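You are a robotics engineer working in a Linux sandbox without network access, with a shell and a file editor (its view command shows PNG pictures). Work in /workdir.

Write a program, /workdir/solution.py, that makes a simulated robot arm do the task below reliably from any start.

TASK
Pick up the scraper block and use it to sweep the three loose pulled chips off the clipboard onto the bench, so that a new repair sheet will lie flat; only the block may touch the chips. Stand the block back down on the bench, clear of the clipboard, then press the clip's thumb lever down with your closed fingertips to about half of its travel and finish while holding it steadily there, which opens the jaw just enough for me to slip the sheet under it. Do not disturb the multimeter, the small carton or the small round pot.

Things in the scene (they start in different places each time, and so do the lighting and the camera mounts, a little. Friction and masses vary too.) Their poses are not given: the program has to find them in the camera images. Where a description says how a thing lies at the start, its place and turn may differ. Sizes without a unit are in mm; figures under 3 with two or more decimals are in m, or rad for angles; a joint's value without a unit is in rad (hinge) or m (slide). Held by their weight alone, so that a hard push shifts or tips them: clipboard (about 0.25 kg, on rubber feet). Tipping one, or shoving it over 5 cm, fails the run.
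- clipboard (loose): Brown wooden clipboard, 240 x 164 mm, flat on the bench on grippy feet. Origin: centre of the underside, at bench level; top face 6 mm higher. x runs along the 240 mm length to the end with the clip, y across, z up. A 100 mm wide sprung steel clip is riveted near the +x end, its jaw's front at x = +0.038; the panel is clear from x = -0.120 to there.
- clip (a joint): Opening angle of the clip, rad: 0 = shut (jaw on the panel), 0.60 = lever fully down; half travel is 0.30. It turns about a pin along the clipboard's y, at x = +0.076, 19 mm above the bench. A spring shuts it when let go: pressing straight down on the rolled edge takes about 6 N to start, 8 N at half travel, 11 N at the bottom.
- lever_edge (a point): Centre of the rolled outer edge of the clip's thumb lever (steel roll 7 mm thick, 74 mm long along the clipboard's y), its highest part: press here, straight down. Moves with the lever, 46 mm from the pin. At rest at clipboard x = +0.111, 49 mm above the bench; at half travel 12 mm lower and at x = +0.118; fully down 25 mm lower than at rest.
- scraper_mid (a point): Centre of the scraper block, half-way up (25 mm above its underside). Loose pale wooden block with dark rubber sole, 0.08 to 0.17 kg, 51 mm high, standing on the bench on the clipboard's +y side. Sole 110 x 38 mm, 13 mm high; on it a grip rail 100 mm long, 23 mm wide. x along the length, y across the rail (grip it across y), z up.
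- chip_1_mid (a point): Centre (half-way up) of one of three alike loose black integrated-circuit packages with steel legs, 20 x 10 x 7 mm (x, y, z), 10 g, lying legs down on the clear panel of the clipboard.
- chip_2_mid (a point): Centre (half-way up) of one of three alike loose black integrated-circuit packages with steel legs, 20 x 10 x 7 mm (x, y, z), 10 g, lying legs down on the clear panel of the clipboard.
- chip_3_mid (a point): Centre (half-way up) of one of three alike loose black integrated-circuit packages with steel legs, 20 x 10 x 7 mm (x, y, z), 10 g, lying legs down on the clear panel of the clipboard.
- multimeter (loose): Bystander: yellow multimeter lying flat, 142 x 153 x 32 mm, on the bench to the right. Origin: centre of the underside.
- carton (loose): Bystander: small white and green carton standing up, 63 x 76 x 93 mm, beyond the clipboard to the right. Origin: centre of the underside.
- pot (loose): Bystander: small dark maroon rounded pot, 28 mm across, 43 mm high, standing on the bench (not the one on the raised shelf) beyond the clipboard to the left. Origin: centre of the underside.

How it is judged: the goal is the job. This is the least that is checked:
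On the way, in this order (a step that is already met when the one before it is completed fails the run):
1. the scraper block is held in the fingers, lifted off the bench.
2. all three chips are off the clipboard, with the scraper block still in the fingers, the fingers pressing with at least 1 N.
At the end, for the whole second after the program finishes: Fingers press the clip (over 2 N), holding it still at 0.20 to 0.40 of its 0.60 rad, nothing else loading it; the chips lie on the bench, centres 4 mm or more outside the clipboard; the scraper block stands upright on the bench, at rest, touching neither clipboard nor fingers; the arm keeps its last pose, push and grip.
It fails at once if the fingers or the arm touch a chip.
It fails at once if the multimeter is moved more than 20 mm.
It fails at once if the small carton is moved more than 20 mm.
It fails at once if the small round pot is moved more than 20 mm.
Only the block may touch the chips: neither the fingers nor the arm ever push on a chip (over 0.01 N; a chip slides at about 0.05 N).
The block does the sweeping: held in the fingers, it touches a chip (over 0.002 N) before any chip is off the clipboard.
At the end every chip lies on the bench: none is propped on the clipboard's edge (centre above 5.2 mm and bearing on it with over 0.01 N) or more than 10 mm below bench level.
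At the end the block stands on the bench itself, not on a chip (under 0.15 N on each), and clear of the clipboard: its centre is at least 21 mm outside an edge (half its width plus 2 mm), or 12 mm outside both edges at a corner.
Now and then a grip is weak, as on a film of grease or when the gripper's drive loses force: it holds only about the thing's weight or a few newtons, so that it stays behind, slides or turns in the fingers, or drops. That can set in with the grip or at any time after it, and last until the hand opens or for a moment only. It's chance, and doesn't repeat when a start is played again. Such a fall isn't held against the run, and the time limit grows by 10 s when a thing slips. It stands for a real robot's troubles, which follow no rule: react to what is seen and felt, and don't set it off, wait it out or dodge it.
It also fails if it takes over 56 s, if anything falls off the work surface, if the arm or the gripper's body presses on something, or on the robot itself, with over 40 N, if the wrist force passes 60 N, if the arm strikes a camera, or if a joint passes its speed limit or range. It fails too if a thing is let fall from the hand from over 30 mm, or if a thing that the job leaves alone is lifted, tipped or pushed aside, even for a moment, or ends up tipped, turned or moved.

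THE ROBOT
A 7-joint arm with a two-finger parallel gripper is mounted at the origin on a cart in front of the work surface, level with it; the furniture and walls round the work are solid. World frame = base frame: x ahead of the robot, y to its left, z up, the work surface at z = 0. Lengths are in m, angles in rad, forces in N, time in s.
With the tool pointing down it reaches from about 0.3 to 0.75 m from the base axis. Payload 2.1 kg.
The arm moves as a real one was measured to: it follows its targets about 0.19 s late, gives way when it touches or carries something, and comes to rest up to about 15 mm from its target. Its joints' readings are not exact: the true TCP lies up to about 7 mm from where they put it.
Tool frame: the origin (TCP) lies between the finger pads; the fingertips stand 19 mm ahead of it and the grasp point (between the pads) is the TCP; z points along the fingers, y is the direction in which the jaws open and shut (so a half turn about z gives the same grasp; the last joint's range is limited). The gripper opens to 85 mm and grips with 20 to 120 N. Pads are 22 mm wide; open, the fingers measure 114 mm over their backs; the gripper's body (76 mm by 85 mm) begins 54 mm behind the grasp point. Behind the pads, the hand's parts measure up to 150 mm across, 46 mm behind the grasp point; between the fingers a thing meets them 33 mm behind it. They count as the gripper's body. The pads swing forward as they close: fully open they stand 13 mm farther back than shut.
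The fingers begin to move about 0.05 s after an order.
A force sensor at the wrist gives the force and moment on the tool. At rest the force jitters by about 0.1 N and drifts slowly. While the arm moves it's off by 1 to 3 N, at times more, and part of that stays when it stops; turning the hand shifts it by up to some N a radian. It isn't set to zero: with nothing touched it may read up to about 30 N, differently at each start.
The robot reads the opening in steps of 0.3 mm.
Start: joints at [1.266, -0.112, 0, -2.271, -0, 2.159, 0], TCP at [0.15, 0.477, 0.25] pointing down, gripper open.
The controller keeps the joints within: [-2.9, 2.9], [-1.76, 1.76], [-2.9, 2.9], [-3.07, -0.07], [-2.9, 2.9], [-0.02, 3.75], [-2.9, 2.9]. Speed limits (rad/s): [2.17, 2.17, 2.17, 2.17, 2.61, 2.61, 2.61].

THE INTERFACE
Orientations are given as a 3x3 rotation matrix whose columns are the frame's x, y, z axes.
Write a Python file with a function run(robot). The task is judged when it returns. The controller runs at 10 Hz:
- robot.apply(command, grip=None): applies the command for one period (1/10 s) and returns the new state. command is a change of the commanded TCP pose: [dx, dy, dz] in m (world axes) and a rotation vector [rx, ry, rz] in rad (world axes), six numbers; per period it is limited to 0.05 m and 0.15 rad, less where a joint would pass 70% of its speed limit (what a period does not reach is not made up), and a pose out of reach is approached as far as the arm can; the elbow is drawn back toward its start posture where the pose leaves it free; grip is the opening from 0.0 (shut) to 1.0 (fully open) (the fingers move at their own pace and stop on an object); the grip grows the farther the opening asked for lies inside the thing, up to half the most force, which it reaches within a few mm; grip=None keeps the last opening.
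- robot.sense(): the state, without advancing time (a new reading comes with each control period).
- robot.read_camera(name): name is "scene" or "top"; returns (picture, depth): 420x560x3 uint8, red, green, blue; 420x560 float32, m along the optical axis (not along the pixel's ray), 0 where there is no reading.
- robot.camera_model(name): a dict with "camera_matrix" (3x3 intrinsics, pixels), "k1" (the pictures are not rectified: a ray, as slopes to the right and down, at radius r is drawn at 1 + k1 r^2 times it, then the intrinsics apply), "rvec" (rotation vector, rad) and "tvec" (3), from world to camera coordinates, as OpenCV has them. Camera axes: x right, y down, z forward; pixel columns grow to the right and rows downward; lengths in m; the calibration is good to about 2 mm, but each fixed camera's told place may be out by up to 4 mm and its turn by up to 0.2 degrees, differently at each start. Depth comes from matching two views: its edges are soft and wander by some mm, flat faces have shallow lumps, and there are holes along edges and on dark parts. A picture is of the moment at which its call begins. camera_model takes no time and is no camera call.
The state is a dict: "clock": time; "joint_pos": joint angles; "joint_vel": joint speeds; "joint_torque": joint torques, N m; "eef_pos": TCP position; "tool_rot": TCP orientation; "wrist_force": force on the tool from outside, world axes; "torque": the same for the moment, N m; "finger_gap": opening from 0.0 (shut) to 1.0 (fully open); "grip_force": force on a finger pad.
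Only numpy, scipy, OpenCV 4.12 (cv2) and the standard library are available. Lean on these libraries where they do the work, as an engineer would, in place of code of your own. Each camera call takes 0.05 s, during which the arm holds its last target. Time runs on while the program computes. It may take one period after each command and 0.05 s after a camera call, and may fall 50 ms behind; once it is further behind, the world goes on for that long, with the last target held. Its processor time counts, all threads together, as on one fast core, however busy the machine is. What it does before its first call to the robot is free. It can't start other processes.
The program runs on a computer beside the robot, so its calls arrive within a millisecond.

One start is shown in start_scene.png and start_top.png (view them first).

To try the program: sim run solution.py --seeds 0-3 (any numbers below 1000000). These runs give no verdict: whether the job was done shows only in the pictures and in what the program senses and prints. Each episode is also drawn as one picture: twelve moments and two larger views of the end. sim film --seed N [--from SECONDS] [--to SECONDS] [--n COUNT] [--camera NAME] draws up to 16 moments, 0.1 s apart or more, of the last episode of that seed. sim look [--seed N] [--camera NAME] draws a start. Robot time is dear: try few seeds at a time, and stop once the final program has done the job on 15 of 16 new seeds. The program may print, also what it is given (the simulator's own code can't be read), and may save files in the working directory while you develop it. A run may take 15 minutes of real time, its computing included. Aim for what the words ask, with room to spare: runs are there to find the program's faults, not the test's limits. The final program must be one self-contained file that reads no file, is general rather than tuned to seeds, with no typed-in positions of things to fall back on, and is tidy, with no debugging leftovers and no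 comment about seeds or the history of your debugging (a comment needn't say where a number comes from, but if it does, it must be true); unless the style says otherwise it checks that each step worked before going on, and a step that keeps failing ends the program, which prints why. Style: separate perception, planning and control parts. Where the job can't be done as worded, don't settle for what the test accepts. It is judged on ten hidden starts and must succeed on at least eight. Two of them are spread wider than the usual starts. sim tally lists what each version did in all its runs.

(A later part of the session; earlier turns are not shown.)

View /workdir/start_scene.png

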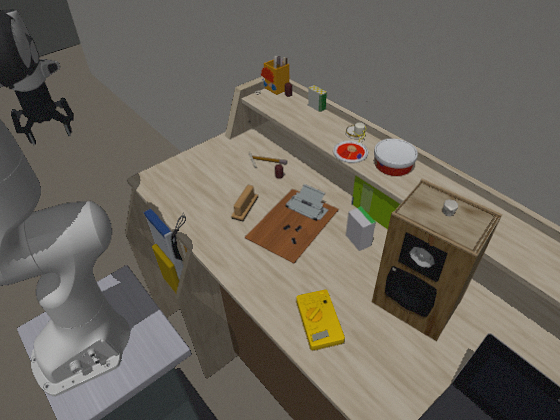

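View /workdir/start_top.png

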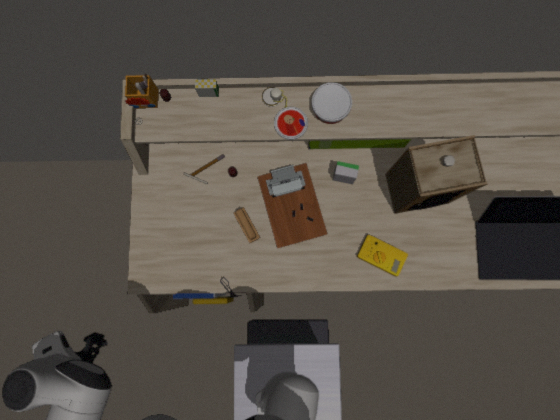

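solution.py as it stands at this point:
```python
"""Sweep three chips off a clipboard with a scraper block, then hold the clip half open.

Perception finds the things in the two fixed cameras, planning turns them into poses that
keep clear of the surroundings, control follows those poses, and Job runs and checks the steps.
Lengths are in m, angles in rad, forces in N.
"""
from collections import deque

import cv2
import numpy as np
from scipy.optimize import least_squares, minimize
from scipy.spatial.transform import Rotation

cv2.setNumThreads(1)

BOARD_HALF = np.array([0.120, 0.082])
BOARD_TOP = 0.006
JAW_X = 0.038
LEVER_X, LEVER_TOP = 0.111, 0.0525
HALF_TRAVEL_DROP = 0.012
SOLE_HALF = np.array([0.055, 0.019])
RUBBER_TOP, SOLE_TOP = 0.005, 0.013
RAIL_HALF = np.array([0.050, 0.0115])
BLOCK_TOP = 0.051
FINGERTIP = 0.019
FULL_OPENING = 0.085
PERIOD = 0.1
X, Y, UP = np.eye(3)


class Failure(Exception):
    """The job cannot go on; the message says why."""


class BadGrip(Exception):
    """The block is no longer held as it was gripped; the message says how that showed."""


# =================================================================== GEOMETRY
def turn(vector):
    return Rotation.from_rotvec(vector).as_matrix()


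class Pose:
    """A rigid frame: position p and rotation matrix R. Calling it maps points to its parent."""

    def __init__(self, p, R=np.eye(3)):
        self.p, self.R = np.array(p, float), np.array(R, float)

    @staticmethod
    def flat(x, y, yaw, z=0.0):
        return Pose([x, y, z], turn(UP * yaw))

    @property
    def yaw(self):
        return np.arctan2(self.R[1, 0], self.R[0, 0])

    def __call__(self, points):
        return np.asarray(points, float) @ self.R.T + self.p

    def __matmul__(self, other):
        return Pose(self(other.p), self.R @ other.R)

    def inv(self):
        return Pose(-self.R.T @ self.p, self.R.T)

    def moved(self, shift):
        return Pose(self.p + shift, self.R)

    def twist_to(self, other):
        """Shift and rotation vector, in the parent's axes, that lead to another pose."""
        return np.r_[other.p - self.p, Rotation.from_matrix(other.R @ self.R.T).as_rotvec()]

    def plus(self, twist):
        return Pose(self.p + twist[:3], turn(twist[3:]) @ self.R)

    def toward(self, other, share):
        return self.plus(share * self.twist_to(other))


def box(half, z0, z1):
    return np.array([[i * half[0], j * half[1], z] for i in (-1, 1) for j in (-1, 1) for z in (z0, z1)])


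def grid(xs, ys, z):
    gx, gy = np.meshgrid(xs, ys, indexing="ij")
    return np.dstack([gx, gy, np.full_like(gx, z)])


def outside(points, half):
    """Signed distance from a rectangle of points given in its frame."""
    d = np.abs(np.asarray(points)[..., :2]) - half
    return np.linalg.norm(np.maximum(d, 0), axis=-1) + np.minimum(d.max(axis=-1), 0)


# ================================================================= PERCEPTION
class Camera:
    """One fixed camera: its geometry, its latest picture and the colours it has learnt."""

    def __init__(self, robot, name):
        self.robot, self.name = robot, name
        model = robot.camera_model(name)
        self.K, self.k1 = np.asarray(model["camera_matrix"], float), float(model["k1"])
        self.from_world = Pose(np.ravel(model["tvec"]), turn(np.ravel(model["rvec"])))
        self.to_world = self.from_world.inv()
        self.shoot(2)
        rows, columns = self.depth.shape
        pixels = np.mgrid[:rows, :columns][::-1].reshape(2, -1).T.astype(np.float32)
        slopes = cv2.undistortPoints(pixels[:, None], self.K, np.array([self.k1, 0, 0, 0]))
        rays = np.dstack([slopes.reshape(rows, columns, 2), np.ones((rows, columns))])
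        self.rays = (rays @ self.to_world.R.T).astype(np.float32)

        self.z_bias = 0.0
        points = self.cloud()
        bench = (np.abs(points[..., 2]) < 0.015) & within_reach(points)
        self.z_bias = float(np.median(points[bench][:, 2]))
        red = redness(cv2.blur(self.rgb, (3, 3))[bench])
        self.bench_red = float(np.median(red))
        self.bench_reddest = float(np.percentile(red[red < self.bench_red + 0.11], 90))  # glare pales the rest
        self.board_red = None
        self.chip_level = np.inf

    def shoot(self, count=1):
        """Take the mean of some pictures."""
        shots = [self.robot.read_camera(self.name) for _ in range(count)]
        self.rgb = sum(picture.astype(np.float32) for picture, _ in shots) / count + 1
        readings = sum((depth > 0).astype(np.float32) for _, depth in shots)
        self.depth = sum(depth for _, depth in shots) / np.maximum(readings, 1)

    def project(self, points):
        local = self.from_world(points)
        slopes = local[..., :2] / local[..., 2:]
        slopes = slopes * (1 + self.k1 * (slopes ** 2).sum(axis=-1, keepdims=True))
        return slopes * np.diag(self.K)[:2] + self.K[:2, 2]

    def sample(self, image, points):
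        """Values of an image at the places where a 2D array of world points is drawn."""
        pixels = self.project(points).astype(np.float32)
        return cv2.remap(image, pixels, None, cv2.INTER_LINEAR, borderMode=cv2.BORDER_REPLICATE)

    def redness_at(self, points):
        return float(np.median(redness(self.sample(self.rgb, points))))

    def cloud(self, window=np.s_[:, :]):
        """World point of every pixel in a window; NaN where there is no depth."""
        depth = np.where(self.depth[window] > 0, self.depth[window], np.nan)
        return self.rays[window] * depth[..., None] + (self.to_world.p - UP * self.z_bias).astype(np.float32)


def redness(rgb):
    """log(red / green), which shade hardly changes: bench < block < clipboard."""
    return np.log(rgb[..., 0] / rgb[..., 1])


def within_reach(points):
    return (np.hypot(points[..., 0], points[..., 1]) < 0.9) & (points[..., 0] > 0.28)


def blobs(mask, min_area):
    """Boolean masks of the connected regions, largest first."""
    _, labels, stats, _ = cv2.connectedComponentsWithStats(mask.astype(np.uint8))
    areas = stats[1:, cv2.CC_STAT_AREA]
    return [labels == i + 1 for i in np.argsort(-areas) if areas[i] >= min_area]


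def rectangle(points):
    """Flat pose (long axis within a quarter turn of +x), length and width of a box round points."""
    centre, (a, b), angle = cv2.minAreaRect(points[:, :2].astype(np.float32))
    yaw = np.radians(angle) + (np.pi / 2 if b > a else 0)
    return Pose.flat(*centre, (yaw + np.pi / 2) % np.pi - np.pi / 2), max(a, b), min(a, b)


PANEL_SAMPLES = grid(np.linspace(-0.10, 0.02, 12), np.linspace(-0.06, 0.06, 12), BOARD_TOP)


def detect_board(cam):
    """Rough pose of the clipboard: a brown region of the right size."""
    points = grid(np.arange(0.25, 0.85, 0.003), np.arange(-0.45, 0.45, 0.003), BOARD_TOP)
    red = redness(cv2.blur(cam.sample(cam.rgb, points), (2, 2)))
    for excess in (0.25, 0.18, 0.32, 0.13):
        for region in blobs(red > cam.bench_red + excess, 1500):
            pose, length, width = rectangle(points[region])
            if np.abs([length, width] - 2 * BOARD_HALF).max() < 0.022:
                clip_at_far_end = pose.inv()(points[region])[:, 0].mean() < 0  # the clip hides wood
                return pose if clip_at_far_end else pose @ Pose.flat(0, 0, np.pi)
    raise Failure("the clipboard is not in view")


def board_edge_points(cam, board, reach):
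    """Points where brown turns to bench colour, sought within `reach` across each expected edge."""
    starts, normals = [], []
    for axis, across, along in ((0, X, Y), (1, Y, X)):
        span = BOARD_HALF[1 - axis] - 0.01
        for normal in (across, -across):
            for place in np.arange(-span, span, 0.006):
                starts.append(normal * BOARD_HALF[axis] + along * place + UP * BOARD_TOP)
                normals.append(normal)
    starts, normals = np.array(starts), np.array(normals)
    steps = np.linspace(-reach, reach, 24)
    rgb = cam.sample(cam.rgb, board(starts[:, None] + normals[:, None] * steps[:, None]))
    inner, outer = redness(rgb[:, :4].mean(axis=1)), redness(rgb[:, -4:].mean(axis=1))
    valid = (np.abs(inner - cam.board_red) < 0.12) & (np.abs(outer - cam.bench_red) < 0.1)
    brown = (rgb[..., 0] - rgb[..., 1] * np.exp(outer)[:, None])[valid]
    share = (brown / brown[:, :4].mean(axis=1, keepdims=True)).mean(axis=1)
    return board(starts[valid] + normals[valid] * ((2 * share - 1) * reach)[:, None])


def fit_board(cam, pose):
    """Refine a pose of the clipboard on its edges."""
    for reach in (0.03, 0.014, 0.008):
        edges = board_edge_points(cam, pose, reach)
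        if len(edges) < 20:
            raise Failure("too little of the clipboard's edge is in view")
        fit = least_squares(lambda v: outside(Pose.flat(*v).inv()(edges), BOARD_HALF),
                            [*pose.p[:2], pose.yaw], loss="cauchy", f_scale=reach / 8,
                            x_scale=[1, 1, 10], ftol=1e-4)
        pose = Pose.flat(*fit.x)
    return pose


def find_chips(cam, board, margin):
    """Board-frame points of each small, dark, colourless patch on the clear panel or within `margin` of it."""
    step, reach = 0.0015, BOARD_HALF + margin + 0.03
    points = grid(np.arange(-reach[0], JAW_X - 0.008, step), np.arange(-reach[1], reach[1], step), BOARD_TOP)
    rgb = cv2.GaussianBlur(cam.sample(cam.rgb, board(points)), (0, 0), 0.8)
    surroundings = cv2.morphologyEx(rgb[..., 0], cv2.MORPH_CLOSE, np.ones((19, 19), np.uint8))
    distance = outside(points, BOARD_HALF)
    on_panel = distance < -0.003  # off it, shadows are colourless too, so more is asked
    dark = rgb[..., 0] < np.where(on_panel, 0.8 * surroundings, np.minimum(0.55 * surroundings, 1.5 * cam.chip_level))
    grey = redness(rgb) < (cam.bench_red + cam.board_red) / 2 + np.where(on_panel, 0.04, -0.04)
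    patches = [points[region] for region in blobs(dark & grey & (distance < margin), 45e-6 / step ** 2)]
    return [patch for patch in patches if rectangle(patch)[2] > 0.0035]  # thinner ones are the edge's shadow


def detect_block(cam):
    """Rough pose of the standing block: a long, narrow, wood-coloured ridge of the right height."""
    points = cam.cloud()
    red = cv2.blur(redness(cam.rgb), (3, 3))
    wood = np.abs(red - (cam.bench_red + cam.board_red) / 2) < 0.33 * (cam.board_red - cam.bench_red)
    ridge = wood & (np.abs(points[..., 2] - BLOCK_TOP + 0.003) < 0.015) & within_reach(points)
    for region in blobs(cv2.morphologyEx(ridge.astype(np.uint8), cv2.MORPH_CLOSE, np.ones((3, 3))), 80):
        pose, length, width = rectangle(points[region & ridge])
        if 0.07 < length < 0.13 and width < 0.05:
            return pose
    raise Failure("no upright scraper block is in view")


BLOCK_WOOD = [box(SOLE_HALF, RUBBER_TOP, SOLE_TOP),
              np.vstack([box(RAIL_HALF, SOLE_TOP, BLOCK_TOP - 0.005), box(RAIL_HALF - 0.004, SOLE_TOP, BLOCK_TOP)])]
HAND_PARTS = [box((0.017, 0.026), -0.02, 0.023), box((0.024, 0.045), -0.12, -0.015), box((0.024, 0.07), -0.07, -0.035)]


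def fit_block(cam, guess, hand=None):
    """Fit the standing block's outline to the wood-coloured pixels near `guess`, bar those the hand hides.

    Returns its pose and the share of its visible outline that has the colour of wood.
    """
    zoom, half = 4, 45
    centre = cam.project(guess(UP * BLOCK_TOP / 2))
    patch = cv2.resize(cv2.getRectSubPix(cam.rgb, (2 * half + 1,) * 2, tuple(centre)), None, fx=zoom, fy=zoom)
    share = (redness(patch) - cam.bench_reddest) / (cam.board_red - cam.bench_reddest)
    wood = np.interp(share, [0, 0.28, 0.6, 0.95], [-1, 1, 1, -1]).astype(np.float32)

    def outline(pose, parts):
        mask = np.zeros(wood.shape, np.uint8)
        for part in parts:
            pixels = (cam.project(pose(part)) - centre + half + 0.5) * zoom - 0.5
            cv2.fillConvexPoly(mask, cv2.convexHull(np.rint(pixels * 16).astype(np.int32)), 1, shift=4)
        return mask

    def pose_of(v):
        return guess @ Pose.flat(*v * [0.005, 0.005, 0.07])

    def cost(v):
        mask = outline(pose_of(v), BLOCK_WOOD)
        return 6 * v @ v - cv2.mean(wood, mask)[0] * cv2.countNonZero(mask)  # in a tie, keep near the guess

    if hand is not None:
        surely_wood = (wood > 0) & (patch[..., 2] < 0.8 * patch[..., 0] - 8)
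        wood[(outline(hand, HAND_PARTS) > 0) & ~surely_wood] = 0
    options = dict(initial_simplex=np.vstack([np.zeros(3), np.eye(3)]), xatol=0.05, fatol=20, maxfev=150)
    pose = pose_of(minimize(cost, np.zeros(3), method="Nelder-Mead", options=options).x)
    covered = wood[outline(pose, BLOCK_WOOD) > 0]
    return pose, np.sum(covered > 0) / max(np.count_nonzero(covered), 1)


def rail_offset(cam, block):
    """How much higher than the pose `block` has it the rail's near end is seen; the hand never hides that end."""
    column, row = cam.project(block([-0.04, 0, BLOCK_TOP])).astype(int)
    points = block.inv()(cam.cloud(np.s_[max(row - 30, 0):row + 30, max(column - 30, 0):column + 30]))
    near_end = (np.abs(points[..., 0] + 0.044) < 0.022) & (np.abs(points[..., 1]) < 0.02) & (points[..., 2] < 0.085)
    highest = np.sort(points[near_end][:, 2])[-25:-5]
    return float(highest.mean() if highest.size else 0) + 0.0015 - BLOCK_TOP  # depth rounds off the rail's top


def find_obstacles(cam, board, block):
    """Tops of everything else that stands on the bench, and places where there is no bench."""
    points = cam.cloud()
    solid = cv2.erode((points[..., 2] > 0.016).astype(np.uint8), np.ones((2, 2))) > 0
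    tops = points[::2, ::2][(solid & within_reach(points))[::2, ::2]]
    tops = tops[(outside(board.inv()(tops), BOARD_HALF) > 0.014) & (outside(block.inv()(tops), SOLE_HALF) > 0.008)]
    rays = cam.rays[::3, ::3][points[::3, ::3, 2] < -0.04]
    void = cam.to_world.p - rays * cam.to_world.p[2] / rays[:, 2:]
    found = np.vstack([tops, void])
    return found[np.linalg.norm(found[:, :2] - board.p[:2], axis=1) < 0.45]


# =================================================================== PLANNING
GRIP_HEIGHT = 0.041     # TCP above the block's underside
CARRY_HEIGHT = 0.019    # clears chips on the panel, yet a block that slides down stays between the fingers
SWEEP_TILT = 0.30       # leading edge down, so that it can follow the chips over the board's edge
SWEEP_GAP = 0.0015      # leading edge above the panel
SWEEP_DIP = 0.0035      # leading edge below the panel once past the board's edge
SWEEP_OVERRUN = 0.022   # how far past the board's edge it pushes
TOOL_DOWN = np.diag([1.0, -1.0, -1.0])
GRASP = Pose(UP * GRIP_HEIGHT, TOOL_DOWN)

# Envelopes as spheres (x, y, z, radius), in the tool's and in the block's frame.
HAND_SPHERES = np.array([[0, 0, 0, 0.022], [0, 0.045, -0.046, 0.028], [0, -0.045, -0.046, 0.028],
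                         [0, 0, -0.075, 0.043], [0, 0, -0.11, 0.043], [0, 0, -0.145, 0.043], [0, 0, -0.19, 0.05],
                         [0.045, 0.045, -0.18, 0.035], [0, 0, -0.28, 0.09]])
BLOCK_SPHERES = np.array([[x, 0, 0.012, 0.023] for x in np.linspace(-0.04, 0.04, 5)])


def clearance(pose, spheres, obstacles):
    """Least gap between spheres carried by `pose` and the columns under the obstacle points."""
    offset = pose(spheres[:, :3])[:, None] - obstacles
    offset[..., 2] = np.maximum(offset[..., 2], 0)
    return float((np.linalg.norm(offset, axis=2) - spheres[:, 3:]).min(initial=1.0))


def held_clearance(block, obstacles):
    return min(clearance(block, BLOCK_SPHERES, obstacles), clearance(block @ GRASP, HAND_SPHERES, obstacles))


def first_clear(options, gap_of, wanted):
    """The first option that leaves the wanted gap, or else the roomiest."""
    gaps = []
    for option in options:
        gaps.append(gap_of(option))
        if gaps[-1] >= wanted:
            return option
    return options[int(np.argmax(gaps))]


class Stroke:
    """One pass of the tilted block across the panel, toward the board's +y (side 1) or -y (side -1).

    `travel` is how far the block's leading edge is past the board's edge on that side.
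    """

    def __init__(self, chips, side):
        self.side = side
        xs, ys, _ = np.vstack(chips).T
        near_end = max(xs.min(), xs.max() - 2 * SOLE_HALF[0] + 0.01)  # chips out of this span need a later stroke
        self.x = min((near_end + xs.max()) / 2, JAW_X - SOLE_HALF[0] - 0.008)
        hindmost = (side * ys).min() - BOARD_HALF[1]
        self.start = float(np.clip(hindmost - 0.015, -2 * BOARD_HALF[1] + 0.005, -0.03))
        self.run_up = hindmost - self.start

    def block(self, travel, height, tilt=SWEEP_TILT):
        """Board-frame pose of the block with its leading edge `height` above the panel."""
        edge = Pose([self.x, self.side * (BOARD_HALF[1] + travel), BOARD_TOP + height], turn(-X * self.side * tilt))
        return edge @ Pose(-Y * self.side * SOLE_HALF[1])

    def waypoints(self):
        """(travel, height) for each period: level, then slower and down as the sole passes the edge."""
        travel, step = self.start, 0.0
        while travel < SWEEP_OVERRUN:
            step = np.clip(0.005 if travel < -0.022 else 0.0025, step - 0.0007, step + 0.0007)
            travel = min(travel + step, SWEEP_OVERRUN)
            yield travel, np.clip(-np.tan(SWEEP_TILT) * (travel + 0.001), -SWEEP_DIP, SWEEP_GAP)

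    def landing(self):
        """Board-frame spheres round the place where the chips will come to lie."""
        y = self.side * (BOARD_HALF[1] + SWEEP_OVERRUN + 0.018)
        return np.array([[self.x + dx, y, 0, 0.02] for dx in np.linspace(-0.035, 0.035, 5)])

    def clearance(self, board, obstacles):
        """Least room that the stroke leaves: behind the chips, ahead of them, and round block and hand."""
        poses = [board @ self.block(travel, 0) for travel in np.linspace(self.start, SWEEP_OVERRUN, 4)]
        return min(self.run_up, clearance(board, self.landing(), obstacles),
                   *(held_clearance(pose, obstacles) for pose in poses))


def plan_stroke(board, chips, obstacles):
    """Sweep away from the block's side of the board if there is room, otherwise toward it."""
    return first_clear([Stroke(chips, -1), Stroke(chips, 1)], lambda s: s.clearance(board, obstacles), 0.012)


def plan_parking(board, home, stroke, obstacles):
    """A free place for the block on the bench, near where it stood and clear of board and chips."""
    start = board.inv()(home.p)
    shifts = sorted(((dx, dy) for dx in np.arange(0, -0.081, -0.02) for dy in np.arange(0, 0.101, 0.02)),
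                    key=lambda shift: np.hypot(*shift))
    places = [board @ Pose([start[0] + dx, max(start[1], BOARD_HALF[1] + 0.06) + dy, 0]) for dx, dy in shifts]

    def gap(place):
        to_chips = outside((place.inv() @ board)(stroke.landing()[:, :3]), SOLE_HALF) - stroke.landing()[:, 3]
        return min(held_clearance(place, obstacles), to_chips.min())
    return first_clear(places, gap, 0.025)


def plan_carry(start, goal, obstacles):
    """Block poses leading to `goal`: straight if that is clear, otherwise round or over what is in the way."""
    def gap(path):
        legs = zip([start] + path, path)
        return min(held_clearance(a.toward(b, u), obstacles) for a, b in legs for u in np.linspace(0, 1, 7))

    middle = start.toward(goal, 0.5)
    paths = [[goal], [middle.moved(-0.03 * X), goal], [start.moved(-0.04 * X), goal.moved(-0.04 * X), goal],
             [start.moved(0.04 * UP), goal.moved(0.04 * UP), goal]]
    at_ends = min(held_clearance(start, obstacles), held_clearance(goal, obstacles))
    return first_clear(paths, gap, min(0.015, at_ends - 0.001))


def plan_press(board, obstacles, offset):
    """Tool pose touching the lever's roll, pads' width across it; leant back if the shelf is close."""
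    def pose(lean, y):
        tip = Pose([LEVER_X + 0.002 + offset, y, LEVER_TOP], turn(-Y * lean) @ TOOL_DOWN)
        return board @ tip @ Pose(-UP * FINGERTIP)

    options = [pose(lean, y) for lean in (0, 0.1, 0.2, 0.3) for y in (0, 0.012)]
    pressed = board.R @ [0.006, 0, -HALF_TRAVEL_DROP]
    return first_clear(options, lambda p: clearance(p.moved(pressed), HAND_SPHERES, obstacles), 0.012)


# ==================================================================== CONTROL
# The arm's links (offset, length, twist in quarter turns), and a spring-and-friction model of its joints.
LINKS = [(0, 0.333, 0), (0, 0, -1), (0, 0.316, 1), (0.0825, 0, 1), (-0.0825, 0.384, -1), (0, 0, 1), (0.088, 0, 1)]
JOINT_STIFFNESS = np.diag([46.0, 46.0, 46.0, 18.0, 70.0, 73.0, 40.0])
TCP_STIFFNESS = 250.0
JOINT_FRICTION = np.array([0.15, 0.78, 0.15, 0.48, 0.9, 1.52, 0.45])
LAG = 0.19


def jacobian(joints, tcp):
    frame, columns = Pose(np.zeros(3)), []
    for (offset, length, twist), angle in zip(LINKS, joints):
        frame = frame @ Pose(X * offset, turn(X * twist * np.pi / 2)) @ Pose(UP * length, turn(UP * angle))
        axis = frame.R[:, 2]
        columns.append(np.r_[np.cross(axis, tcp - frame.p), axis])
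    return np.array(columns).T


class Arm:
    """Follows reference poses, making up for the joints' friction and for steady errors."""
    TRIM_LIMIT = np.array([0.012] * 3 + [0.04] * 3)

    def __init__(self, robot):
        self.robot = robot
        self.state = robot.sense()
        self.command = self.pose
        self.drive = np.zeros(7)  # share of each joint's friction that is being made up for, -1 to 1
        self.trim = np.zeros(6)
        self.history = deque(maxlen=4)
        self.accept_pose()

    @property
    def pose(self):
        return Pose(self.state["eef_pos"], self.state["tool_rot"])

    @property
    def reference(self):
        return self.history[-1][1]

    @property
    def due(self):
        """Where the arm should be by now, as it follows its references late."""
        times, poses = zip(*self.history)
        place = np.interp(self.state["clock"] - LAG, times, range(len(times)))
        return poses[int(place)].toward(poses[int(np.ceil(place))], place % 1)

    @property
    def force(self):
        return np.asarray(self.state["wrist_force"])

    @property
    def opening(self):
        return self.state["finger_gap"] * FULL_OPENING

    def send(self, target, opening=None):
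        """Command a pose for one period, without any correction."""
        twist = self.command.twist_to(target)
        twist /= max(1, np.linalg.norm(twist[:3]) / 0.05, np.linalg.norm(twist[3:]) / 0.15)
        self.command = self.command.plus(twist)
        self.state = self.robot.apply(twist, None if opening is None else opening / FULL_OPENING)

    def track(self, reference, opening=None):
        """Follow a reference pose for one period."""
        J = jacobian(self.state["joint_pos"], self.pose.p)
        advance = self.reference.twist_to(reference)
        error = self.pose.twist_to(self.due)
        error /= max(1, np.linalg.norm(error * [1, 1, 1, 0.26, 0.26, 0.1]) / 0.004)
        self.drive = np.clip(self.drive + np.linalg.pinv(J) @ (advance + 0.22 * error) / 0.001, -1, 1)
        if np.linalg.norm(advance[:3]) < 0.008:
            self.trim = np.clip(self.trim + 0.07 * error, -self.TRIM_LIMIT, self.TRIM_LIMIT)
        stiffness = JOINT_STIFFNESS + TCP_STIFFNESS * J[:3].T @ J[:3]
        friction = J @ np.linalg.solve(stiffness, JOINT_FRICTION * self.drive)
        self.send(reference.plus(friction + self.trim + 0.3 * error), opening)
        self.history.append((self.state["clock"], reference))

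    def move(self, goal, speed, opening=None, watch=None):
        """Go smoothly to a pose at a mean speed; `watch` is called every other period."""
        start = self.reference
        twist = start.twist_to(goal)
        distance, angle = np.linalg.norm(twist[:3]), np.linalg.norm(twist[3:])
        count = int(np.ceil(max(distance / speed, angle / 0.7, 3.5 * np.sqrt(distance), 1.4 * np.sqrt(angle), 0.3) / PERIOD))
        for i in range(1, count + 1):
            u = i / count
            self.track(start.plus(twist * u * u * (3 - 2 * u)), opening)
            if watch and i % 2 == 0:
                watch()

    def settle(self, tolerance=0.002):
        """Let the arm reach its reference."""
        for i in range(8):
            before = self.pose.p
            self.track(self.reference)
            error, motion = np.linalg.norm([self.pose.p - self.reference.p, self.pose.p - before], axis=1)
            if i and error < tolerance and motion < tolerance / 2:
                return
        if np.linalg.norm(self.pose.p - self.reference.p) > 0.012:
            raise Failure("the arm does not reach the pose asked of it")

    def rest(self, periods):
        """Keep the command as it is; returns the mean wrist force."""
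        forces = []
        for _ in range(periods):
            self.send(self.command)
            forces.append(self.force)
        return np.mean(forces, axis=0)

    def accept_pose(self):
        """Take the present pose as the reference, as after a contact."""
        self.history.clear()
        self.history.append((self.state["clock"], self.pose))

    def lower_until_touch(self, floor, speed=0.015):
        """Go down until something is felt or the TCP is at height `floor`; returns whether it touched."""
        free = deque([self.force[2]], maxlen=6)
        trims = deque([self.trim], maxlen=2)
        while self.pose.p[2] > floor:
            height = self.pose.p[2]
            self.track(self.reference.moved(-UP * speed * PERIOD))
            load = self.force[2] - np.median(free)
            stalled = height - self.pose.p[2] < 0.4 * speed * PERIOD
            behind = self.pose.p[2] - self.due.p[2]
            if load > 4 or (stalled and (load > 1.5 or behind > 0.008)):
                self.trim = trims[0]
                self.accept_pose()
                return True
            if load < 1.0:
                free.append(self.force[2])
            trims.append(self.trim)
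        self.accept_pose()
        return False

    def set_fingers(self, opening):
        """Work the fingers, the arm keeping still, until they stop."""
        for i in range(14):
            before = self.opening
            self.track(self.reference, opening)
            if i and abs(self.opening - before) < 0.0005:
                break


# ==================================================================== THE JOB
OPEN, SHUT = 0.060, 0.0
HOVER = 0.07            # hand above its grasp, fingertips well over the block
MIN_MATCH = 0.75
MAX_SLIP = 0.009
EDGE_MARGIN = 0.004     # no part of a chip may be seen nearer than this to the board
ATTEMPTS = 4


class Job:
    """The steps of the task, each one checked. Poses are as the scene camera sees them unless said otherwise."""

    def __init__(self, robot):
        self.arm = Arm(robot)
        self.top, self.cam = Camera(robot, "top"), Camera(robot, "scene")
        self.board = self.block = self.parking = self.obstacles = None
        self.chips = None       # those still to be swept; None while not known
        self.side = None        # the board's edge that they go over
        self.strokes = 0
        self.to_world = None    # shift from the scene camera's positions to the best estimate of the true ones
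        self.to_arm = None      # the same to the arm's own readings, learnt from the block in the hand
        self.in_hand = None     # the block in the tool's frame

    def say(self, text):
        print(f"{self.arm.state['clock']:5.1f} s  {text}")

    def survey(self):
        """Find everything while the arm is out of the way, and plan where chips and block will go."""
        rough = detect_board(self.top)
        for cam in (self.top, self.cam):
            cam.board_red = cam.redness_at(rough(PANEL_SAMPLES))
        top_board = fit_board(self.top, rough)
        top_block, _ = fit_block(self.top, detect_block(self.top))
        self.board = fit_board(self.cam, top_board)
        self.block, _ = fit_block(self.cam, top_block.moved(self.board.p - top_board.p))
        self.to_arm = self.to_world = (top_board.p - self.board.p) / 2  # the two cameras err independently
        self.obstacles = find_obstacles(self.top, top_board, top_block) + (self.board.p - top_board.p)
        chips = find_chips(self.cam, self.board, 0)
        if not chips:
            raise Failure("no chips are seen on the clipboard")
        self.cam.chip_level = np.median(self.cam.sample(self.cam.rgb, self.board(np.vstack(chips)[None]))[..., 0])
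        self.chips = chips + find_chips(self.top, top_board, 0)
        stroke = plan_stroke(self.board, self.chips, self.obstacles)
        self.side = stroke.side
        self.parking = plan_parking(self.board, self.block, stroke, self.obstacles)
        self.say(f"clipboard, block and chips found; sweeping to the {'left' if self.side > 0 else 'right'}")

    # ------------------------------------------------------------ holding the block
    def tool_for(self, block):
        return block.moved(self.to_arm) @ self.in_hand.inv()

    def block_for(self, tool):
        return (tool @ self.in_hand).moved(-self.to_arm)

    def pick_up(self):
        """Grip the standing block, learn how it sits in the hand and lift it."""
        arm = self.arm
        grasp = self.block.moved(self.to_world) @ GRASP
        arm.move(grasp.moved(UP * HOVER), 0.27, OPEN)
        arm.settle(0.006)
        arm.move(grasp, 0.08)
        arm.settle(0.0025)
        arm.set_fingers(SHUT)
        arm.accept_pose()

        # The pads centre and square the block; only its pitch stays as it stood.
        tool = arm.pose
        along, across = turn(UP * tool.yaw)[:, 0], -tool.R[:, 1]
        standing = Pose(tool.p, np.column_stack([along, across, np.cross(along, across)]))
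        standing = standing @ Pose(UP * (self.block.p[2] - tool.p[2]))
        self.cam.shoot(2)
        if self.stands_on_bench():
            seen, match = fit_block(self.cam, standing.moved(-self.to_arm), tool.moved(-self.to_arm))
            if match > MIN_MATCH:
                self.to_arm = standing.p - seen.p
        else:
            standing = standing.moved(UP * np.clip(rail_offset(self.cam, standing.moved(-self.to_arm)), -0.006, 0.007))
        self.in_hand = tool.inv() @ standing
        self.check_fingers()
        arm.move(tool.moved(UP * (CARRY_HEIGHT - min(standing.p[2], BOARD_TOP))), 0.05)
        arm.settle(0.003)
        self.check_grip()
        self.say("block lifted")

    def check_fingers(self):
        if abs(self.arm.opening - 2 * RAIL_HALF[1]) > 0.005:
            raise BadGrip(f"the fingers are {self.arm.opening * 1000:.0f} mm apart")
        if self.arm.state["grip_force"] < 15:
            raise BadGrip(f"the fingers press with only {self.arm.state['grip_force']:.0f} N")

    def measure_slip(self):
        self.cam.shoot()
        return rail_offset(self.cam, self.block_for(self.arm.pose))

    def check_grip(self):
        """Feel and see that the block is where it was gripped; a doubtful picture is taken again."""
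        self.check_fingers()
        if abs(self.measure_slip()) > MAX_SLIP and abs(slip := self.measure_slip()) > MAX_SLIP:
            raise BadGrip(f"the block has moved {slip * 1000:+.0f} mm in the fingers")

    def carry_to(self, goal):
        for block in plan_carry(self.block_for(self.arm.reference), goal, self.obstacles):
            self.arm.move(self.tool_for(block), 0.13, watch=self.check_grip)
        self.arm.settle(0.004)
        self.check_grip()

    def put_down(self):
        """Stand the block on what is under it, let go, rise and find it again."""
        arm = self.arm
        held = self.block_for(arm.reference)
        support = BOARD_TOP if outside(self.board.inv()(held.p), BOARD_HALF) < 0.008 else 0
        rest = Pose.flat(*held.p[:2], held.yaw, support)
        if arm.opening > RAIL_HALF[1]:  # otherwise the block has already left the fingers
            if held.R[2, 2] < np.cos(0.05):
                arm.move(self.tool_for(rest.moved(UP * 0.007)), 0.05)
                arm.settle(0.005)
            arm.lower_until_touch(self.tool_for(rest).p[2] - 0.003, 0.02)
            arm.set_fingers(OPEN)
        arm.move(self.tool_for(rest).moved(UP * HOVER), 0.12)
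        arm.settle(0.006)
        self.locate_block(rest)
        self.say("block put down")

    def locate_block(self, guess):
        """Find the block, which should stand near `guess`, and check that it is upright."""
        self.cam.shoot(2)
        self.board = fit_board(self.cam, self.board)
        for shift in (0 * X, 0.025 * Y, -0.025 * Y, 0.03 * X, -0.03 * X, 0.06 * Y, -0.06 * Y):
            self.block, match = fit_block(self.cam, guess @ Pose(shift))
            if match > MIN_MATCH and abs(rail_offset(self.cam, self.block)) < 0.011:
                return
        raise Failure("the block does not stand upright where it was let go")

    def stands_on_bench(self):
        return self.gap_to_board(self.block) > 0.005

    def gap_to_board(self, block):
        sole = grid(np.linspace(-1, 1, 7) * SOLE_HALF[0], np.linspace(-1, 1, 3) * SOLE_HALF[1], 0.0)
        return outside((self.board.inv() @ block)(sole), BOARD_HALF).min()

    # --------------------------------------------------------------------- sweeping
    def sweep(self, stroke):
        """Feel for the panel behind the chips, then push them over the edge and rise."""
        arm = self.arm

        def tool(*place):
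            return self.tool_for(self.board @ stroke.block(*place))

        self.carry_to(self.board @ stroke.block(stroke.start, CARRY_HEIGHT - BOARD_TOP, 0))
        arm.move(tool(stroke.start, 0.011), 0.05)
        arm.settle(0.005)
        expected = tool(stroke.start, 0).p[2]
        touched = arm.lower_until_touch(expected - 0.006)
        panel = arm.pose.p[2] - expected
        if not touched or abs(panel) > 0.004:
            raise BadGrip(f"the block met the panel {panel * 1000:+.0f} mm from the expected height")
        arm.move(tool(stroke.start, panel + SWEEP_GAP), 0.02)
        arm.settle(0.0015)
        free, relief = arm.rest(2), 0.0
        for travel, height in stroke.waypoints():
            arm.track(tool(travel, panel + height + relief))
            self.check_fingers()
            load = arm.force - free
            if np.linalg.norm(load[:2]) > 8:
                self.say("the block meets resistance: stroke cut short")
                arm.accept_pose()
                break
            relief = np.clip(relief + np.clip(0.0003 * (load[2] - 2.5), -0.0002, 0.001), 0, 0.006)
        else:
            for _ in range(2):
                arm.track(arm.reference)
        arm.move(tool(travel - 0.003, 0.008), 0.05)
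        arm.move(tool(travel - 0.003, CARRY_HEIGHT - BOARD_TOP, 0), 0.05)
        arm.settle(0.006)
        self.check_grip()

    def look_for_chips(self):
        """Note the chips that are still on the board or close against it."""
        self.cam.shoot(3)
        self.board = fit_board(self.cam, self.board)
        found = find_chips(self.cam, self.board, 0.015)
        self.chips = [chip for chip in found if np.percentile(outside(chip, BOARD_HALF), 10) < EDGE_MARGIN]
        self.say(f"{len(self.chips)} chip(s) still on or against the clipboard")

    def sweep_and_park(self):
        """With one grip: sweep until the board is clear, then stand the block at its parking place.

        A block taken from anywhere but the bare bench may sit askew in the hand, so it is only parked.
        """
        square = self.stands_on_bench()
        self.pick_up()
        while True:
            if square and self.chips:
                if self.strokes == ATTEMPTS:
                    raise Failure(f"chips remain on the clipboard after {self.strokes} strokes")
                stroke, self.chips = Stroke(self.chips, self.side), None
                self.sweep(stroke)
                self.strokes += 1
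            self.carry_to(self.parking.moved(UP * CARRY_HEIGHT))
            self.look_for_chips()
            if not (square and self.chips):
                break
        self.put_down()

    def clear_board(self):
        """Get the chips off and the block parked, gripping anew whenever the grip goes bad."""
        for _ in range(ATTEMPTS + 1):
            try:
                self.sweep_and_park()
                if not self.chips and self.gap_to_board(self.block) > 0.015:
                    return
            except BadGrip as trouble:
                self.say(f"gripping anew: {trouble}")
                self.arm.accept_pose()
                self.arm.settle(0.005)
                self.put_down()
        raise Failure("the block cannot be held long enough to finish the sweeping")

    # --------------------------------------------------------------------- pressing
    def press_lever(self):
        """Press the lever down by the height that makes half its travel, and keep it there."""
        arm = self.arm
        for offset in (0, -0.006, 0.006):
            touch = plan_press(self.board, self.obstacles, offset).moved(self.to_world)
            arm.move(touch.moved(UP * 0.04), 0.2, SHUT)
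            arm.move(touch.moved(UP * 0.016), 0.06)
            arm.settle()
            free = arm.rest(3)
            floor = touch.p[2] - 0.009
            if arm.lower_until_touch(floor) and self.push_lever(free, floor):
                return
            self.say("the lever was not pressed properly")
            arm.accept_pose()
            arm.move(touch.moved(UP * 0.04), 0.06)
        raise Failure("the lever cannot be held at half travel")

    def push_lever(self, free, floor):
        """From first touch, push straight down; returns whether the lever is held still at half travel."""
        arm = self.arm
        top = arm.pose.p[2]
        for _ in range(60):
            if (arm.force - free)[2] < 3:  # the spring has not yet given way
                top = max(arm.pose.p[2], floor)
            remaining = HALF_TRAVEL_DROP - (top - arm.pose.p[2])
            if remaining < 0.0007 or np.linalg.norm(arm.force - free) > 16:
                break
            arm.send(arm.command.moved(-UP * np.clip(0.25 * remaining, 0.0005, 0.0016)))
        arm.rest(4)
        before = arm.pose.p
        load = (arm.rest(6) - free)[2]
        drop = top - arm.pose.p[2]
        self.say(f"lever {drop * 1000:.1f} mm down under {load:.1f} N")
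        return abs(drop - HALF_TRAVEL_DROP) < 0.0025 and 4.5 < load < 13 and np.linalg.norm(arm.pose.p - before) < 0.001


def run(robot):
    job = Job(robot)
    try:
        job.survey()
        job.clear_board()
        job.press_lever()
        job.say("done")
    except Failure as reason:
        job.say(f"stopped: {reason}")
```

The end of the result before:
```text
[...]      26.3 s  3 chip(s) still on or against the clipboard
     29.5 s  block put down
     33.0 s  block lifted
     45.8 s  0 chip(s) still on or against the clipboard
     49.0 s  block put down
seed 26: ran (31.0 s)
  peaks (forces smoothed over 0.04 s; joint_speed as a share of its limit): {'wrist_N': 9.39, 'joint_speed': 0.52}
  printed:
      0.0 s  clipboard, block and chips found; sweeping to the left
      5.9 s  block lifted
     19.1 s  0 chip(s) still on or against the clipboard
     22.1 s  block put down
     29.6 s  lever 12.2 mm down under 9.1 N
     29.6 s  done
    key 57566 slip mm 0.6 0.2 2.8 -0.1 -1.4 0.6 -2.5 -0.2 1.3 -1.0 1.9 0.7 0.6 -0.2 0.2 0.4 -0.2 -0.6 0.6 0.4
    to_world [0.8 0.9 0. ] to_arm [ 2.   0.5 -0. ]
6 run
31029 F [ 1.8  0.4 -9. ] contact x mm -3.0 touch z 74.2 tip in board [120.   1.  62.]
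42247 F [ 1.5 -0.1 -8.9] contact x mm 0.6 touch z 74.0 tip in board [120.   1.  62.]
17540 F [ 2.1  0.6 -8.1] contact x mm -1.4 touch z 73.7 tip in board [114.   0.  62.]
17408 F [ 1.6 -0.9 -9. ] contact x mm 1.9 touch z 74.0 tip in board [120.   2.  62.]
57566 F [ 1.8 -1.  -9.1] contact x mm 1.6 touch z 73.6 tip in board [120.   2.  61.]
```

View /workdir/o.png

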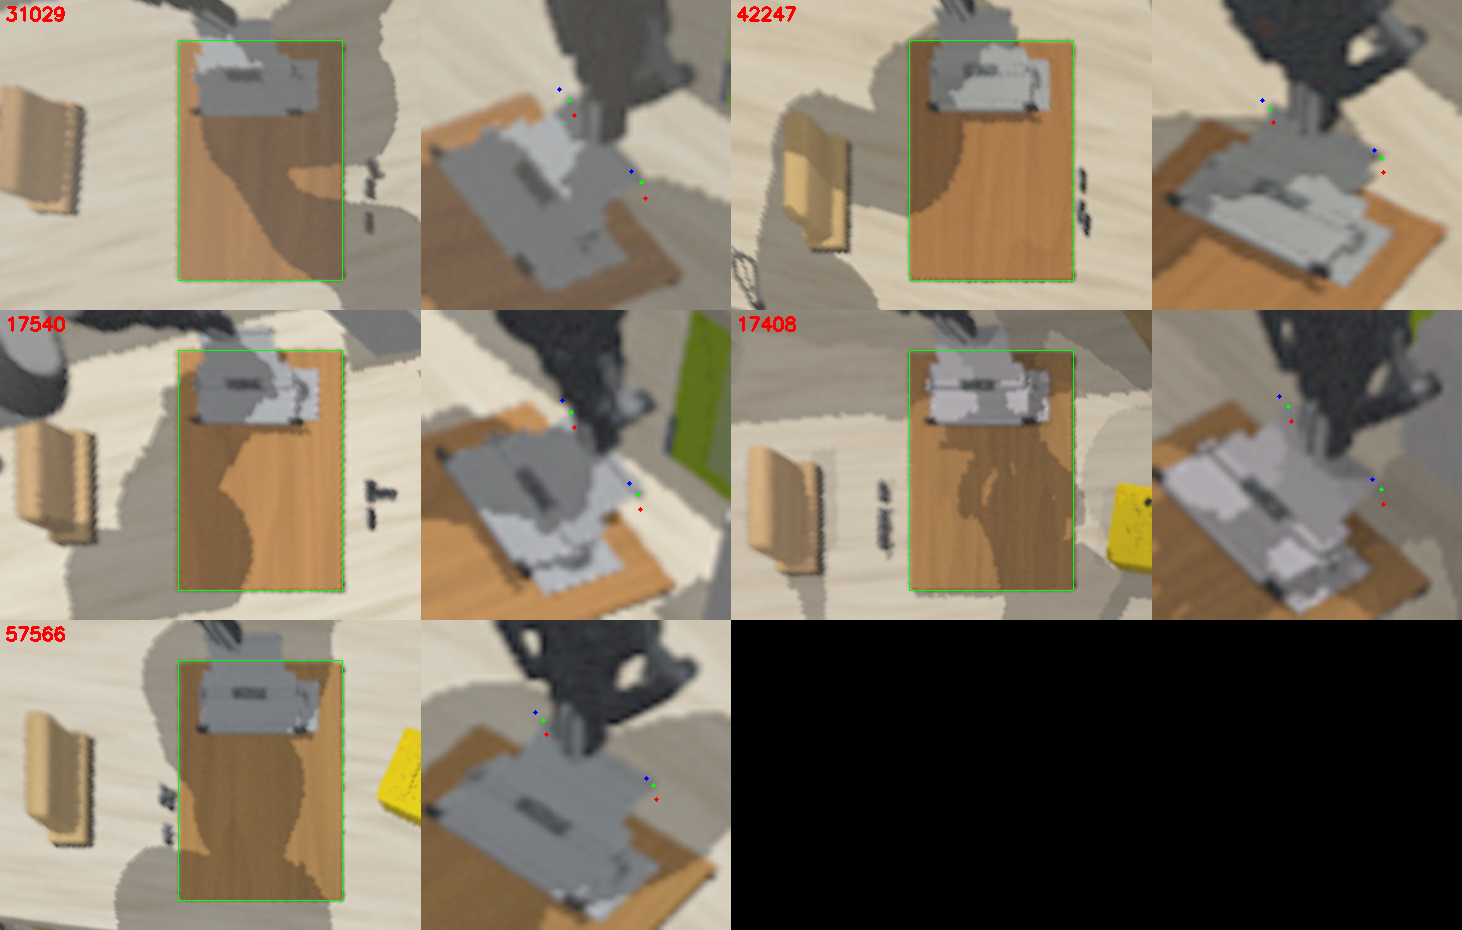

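```bash
cd /workdir; python3 - <<'E'
s=open('solution.py').read()
def rep(a,b):
    global s
    assert s.count(a)==1,a
    s=s.replace(a,b)
def cut(a,b,new):
    global s
    i=s.index(a);j=s.index(b,i);s=s[:i]+new+s[j:]
cut("    def sweep_and_park","    def clear_board",'''    def sweep_and_park(self):
        """With one grip: sweep until the board is clear, then stand the block at its parking place.

        A block taken from anywhere but the bench may sit askew in the hand, so it gets only one stroke.
        """
        square = self.stands_on_bench()
        self.pick_up()
        while True:
            if self.chips:
                if self.strokes == ATTEMPTS:
                    raise Failure(f"chips remain on the clipboard after {self.strokes} strokes")
                self.sweep(Stroke(self.chips, self.side))
            self.carry_to(self.parking.moved(UP * CARRY_HEIGHT), 0.14)
            self.look_for_chips()
            if not (square and self.chips):
                break
        self.put_down()

''')
rep('''        arm.move(tool(travel - 0.003, 0.008), 0.05)
''','''        self.chips = None
        self.strokes += 1
        arm.move(tool(travel - 0.003, 0.008), 0.05)
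''')
rep("CARRY_HEIGHT - BOARD_TOP, 0))\n        arm.move(tool(stroke.start","CARRY_HEIGHT - BOARD_TOP, 0), 0.10)\n        arm.move(tool(stroke.start")
rep("def carry_to(self, goal):","def carry_to(self, goal, speed):")
rep("self.tool_for(block), 0.13, watch","self.tool_for(block), speed, watch")
rep('''    """The steps of the task, each one checked. Poses are as the scene camera sees them unless said otherwise."""''','''    """The steps of the task, each one checked. The things' poses are kept as the scene camera sees them."""''')
rep('''            error, motion = np.linalg.norm([self.pose.p - self.reference.p, self.pose.p - before], axis=1)
''','''            error, motion = np.linalg.norm([self.pose.p - self.reference.p, self.pose.p - before], axis=1)
''')
rep("        if np.linalg.norm(self.pose.p - self.reference.p) > 0.012:","        if error > 0.012:")
open('solution.py','w').write(s)
E
awk 'length>120{print FNR": "$0}' solution.py
sed -i 's/RIG=.*/RIG={31029:(13.0,99),17408:(8.0,99),26932:(8.3,.25)}/; s/-.002 if/-.012 if/' patch.py
sim run dev.py --seeds 0,1,25,12,26 | tee last.txt | grep -v drawn; python3 endv.py $(awk '/key/{print $2}' last.txt)
```

View /workdir/o.png

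```text
508:         count = int(np.ceil(max(distance / speed, angle / 0.7, 3.5 * np.sqrt(distance), 1.4 * np.sqrt(angle), 0.3) / PERIOD))
seed 0: ran (37.53 s, 0.07 s of it while the program computed)
  peaks (forces smoothed over 0.04 s; joint_speed as a share of its limit): {'wrist_N': 9.41, 'joint_speed': 0.39}
  printed:
      0.0 s  clipboard, block and chips found; sweeping to the right
      6.2 s  block lifted
    RIG slack at 13.025
     16.6 s  gripping anew: the block has moved -10 mm in the fingers
     19.7 s  block put down
     23.0 s  block lifted
     25.8 s  0 chip(s) still on or against the clipboard
     28.8 s  block put down
     36.1 s  lever 12.1 mm down under 9.1 N
     36.1 s  done
    key 31029 slip mm 1.6 1.6 0.7 2.8 1.8 -2.6 0.9 0.5 0.2 -10.8 -10.1 -1.4 -1.8 -2.5 -4.2 -5.0 -3.6 -5.9 -7.0 -3.9 -4.0 -2.3 -1.8
    to_world [1.9 0.1 0. ] to_arm [ 2.9 -0.   0. ]
seed 1: ran (41.16 s, 0.11 s of it while the program computed)
  peaks (forces smoothed over 0.04 s; joint_speed as a share of its limit): {'wrist_N': 9.29, 'joint_speed': 0.33}
  printed:
      0.0 s  clipboard, block and chips found; sweeping to the right
      5.9 s  block lifted
     17.1 s  2 chip(s) still on or against the clipboard
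     29.2 s  0 chip(s) still on or against the clipboard
     32.3 s  block put down
     39.7 s  lever 12.1 mm down under 9.1 N
     39.7 s  done
    key 42247 slip mm 0.5 0.2 -0.3 -1.4 2.5 1.3 2.5 1.7 -1.3 -1.3 -0.7 1.7 1.7 2.7 1.6 -1.7 -2.1 -1.2 0.0 -1.8 -0.3 1.2 1.0 2.5 1.3 2.5 0.0 -1.2 0.5 0.6 1.2 2.0 0.6 -0.8 2.5 1.4 0.6 -0.3 0.0 -1.0
    to_world [-1.4  3.2  0. ] to_arm [ 0.6  1.3 -0. ]
seed 25: ran (39.27 s, 0.07 s of it while the program computed)
  peaks (forces smoothed over 0.04 s; joint_speed as a share of its limit): {'wrist_N': 9.27, 'joint_speed': 0.42}
  printed:
      0.0 s  clipboard, block and chips found; sweeping to the left
      6.1 s  block lifted
    RIG slack at 8.0667
      8.9 s  gripping anew: the block has moved -12 mm in the fingers
     12.5 s  block put down
     16.0 s  block lifted
     27.3 s  0 chip(s) still on or against the clipboard
     30.4 s  block put down
     37.8 s  lever 12.1 mm down under 9.1 N
     37.8 s  done
    key 17408 slip mm -1.0 0.0 -0.1 -1.4 1.5 1.7 1.0 2.9 1.3 -5.2 -9.5 -8.5 -11.7 -12.2 1.1 1.9 -0.3 0.1 1.7 2.7 1.9 -0.2 1.2 0.5 2.5 1.6
    to_world [0.8 2.8 0. ] to_arm [1.6 4.8 0. ]
seed 12: ran (39.75 s, 0.05 s of it while the program computed)
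  peaks (forces smoothed over 0.04 s; joint_speed as a share of its limit): {'wrist_N': 9.31, 'joint_speed': 0.49}
  printed:
      0.0 s  clipboard, block and chips found; sweeping to the right
      6.0 s  block lifted
    RIG slack at 8.35
      8.9 s  gripping anew: the block met the panel +12 mm from the expected height
     12.6 s  block put down
     15.9 s  block lifted
     27.6 s  0 chip(s) still on or against the clipboard
     30.9 s  block put down
     38.3 s  lever 12.2 mm down under 9.2 N
     38.3 s  done
    key 26932 slip mm -5.3 -4.0 -2.2 -5.0 -2.5 0.1 3.3 1.1 2.8 2.5 2.4 2.0 1.8 0.4 -0.8 1.2 0.5 1.6 -0.6 -2.0 0.8 0.0
    to_world [0.6 3.3 0. ] to_arm [3.7 5.9 0. ]
seed 26: ran (41.8 s)
  peaks (forces smoothed over 0.04 s; joint_speed as a share of its limit): {'wrist_N': 9.39, 'joint_speed': 0.53}
  printed:
      0.0 s  clipboard, block and chips found; sweeping to the left
      5.9 s  block lifted
     19.1 s  2 chip(s) still on or against the clipboard
     29.9 s  0 chip(s) still on or against the clipboard
     33.0 s  block put down
     40.4 s  lever 12.0 mm down under 9.0 N
     40.4 s  done
    key 57566 slip mm 0.6 0.2 2.4 -0.2 -0.4 -1.2 -0.5 -0.8 1.4 1.4 -0.5 -1.5 1.0 1.2 1.3 0.2 -0.5 1.6 0.4 -0.6 -2.1 -1.4 0.0 0.5 2.3 1.5 -0.3 -0.2 -1.2 0.2 -0.2 -0.4 -0.3 0.3 0.4 -1.9 -0.2 -0.2 0.9 3.2 1.9
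    to_world [0.8 0.9 0. ] to_arm [ 2.   0.5 -0. ]
5 run
31029 F [ 1.8  0.5 -9.1] contact x mm -1.0 touch z 74.2 tip in board [120.   1.  62.]
42247 F [ 1.7 -0.1 -9.1] contact x mm -1.0 touch z 74.0 tip in board [120.   1.  62.]
17408 F [ 1.6 -0.7 -9.1] contact x mm 2.8 touch z 74.1 tip in board [120.   2.  62.]
26932 F [ 1.5  0.3 -9.2] contact x mm 3.8 touch z 73.8 tip in board [120.   1.  62.]
57566 F [ 1.7 -1.2 -8.9] contact x mm 5.0 touch z 73.6 tip in board [120.   2.  62.]
```

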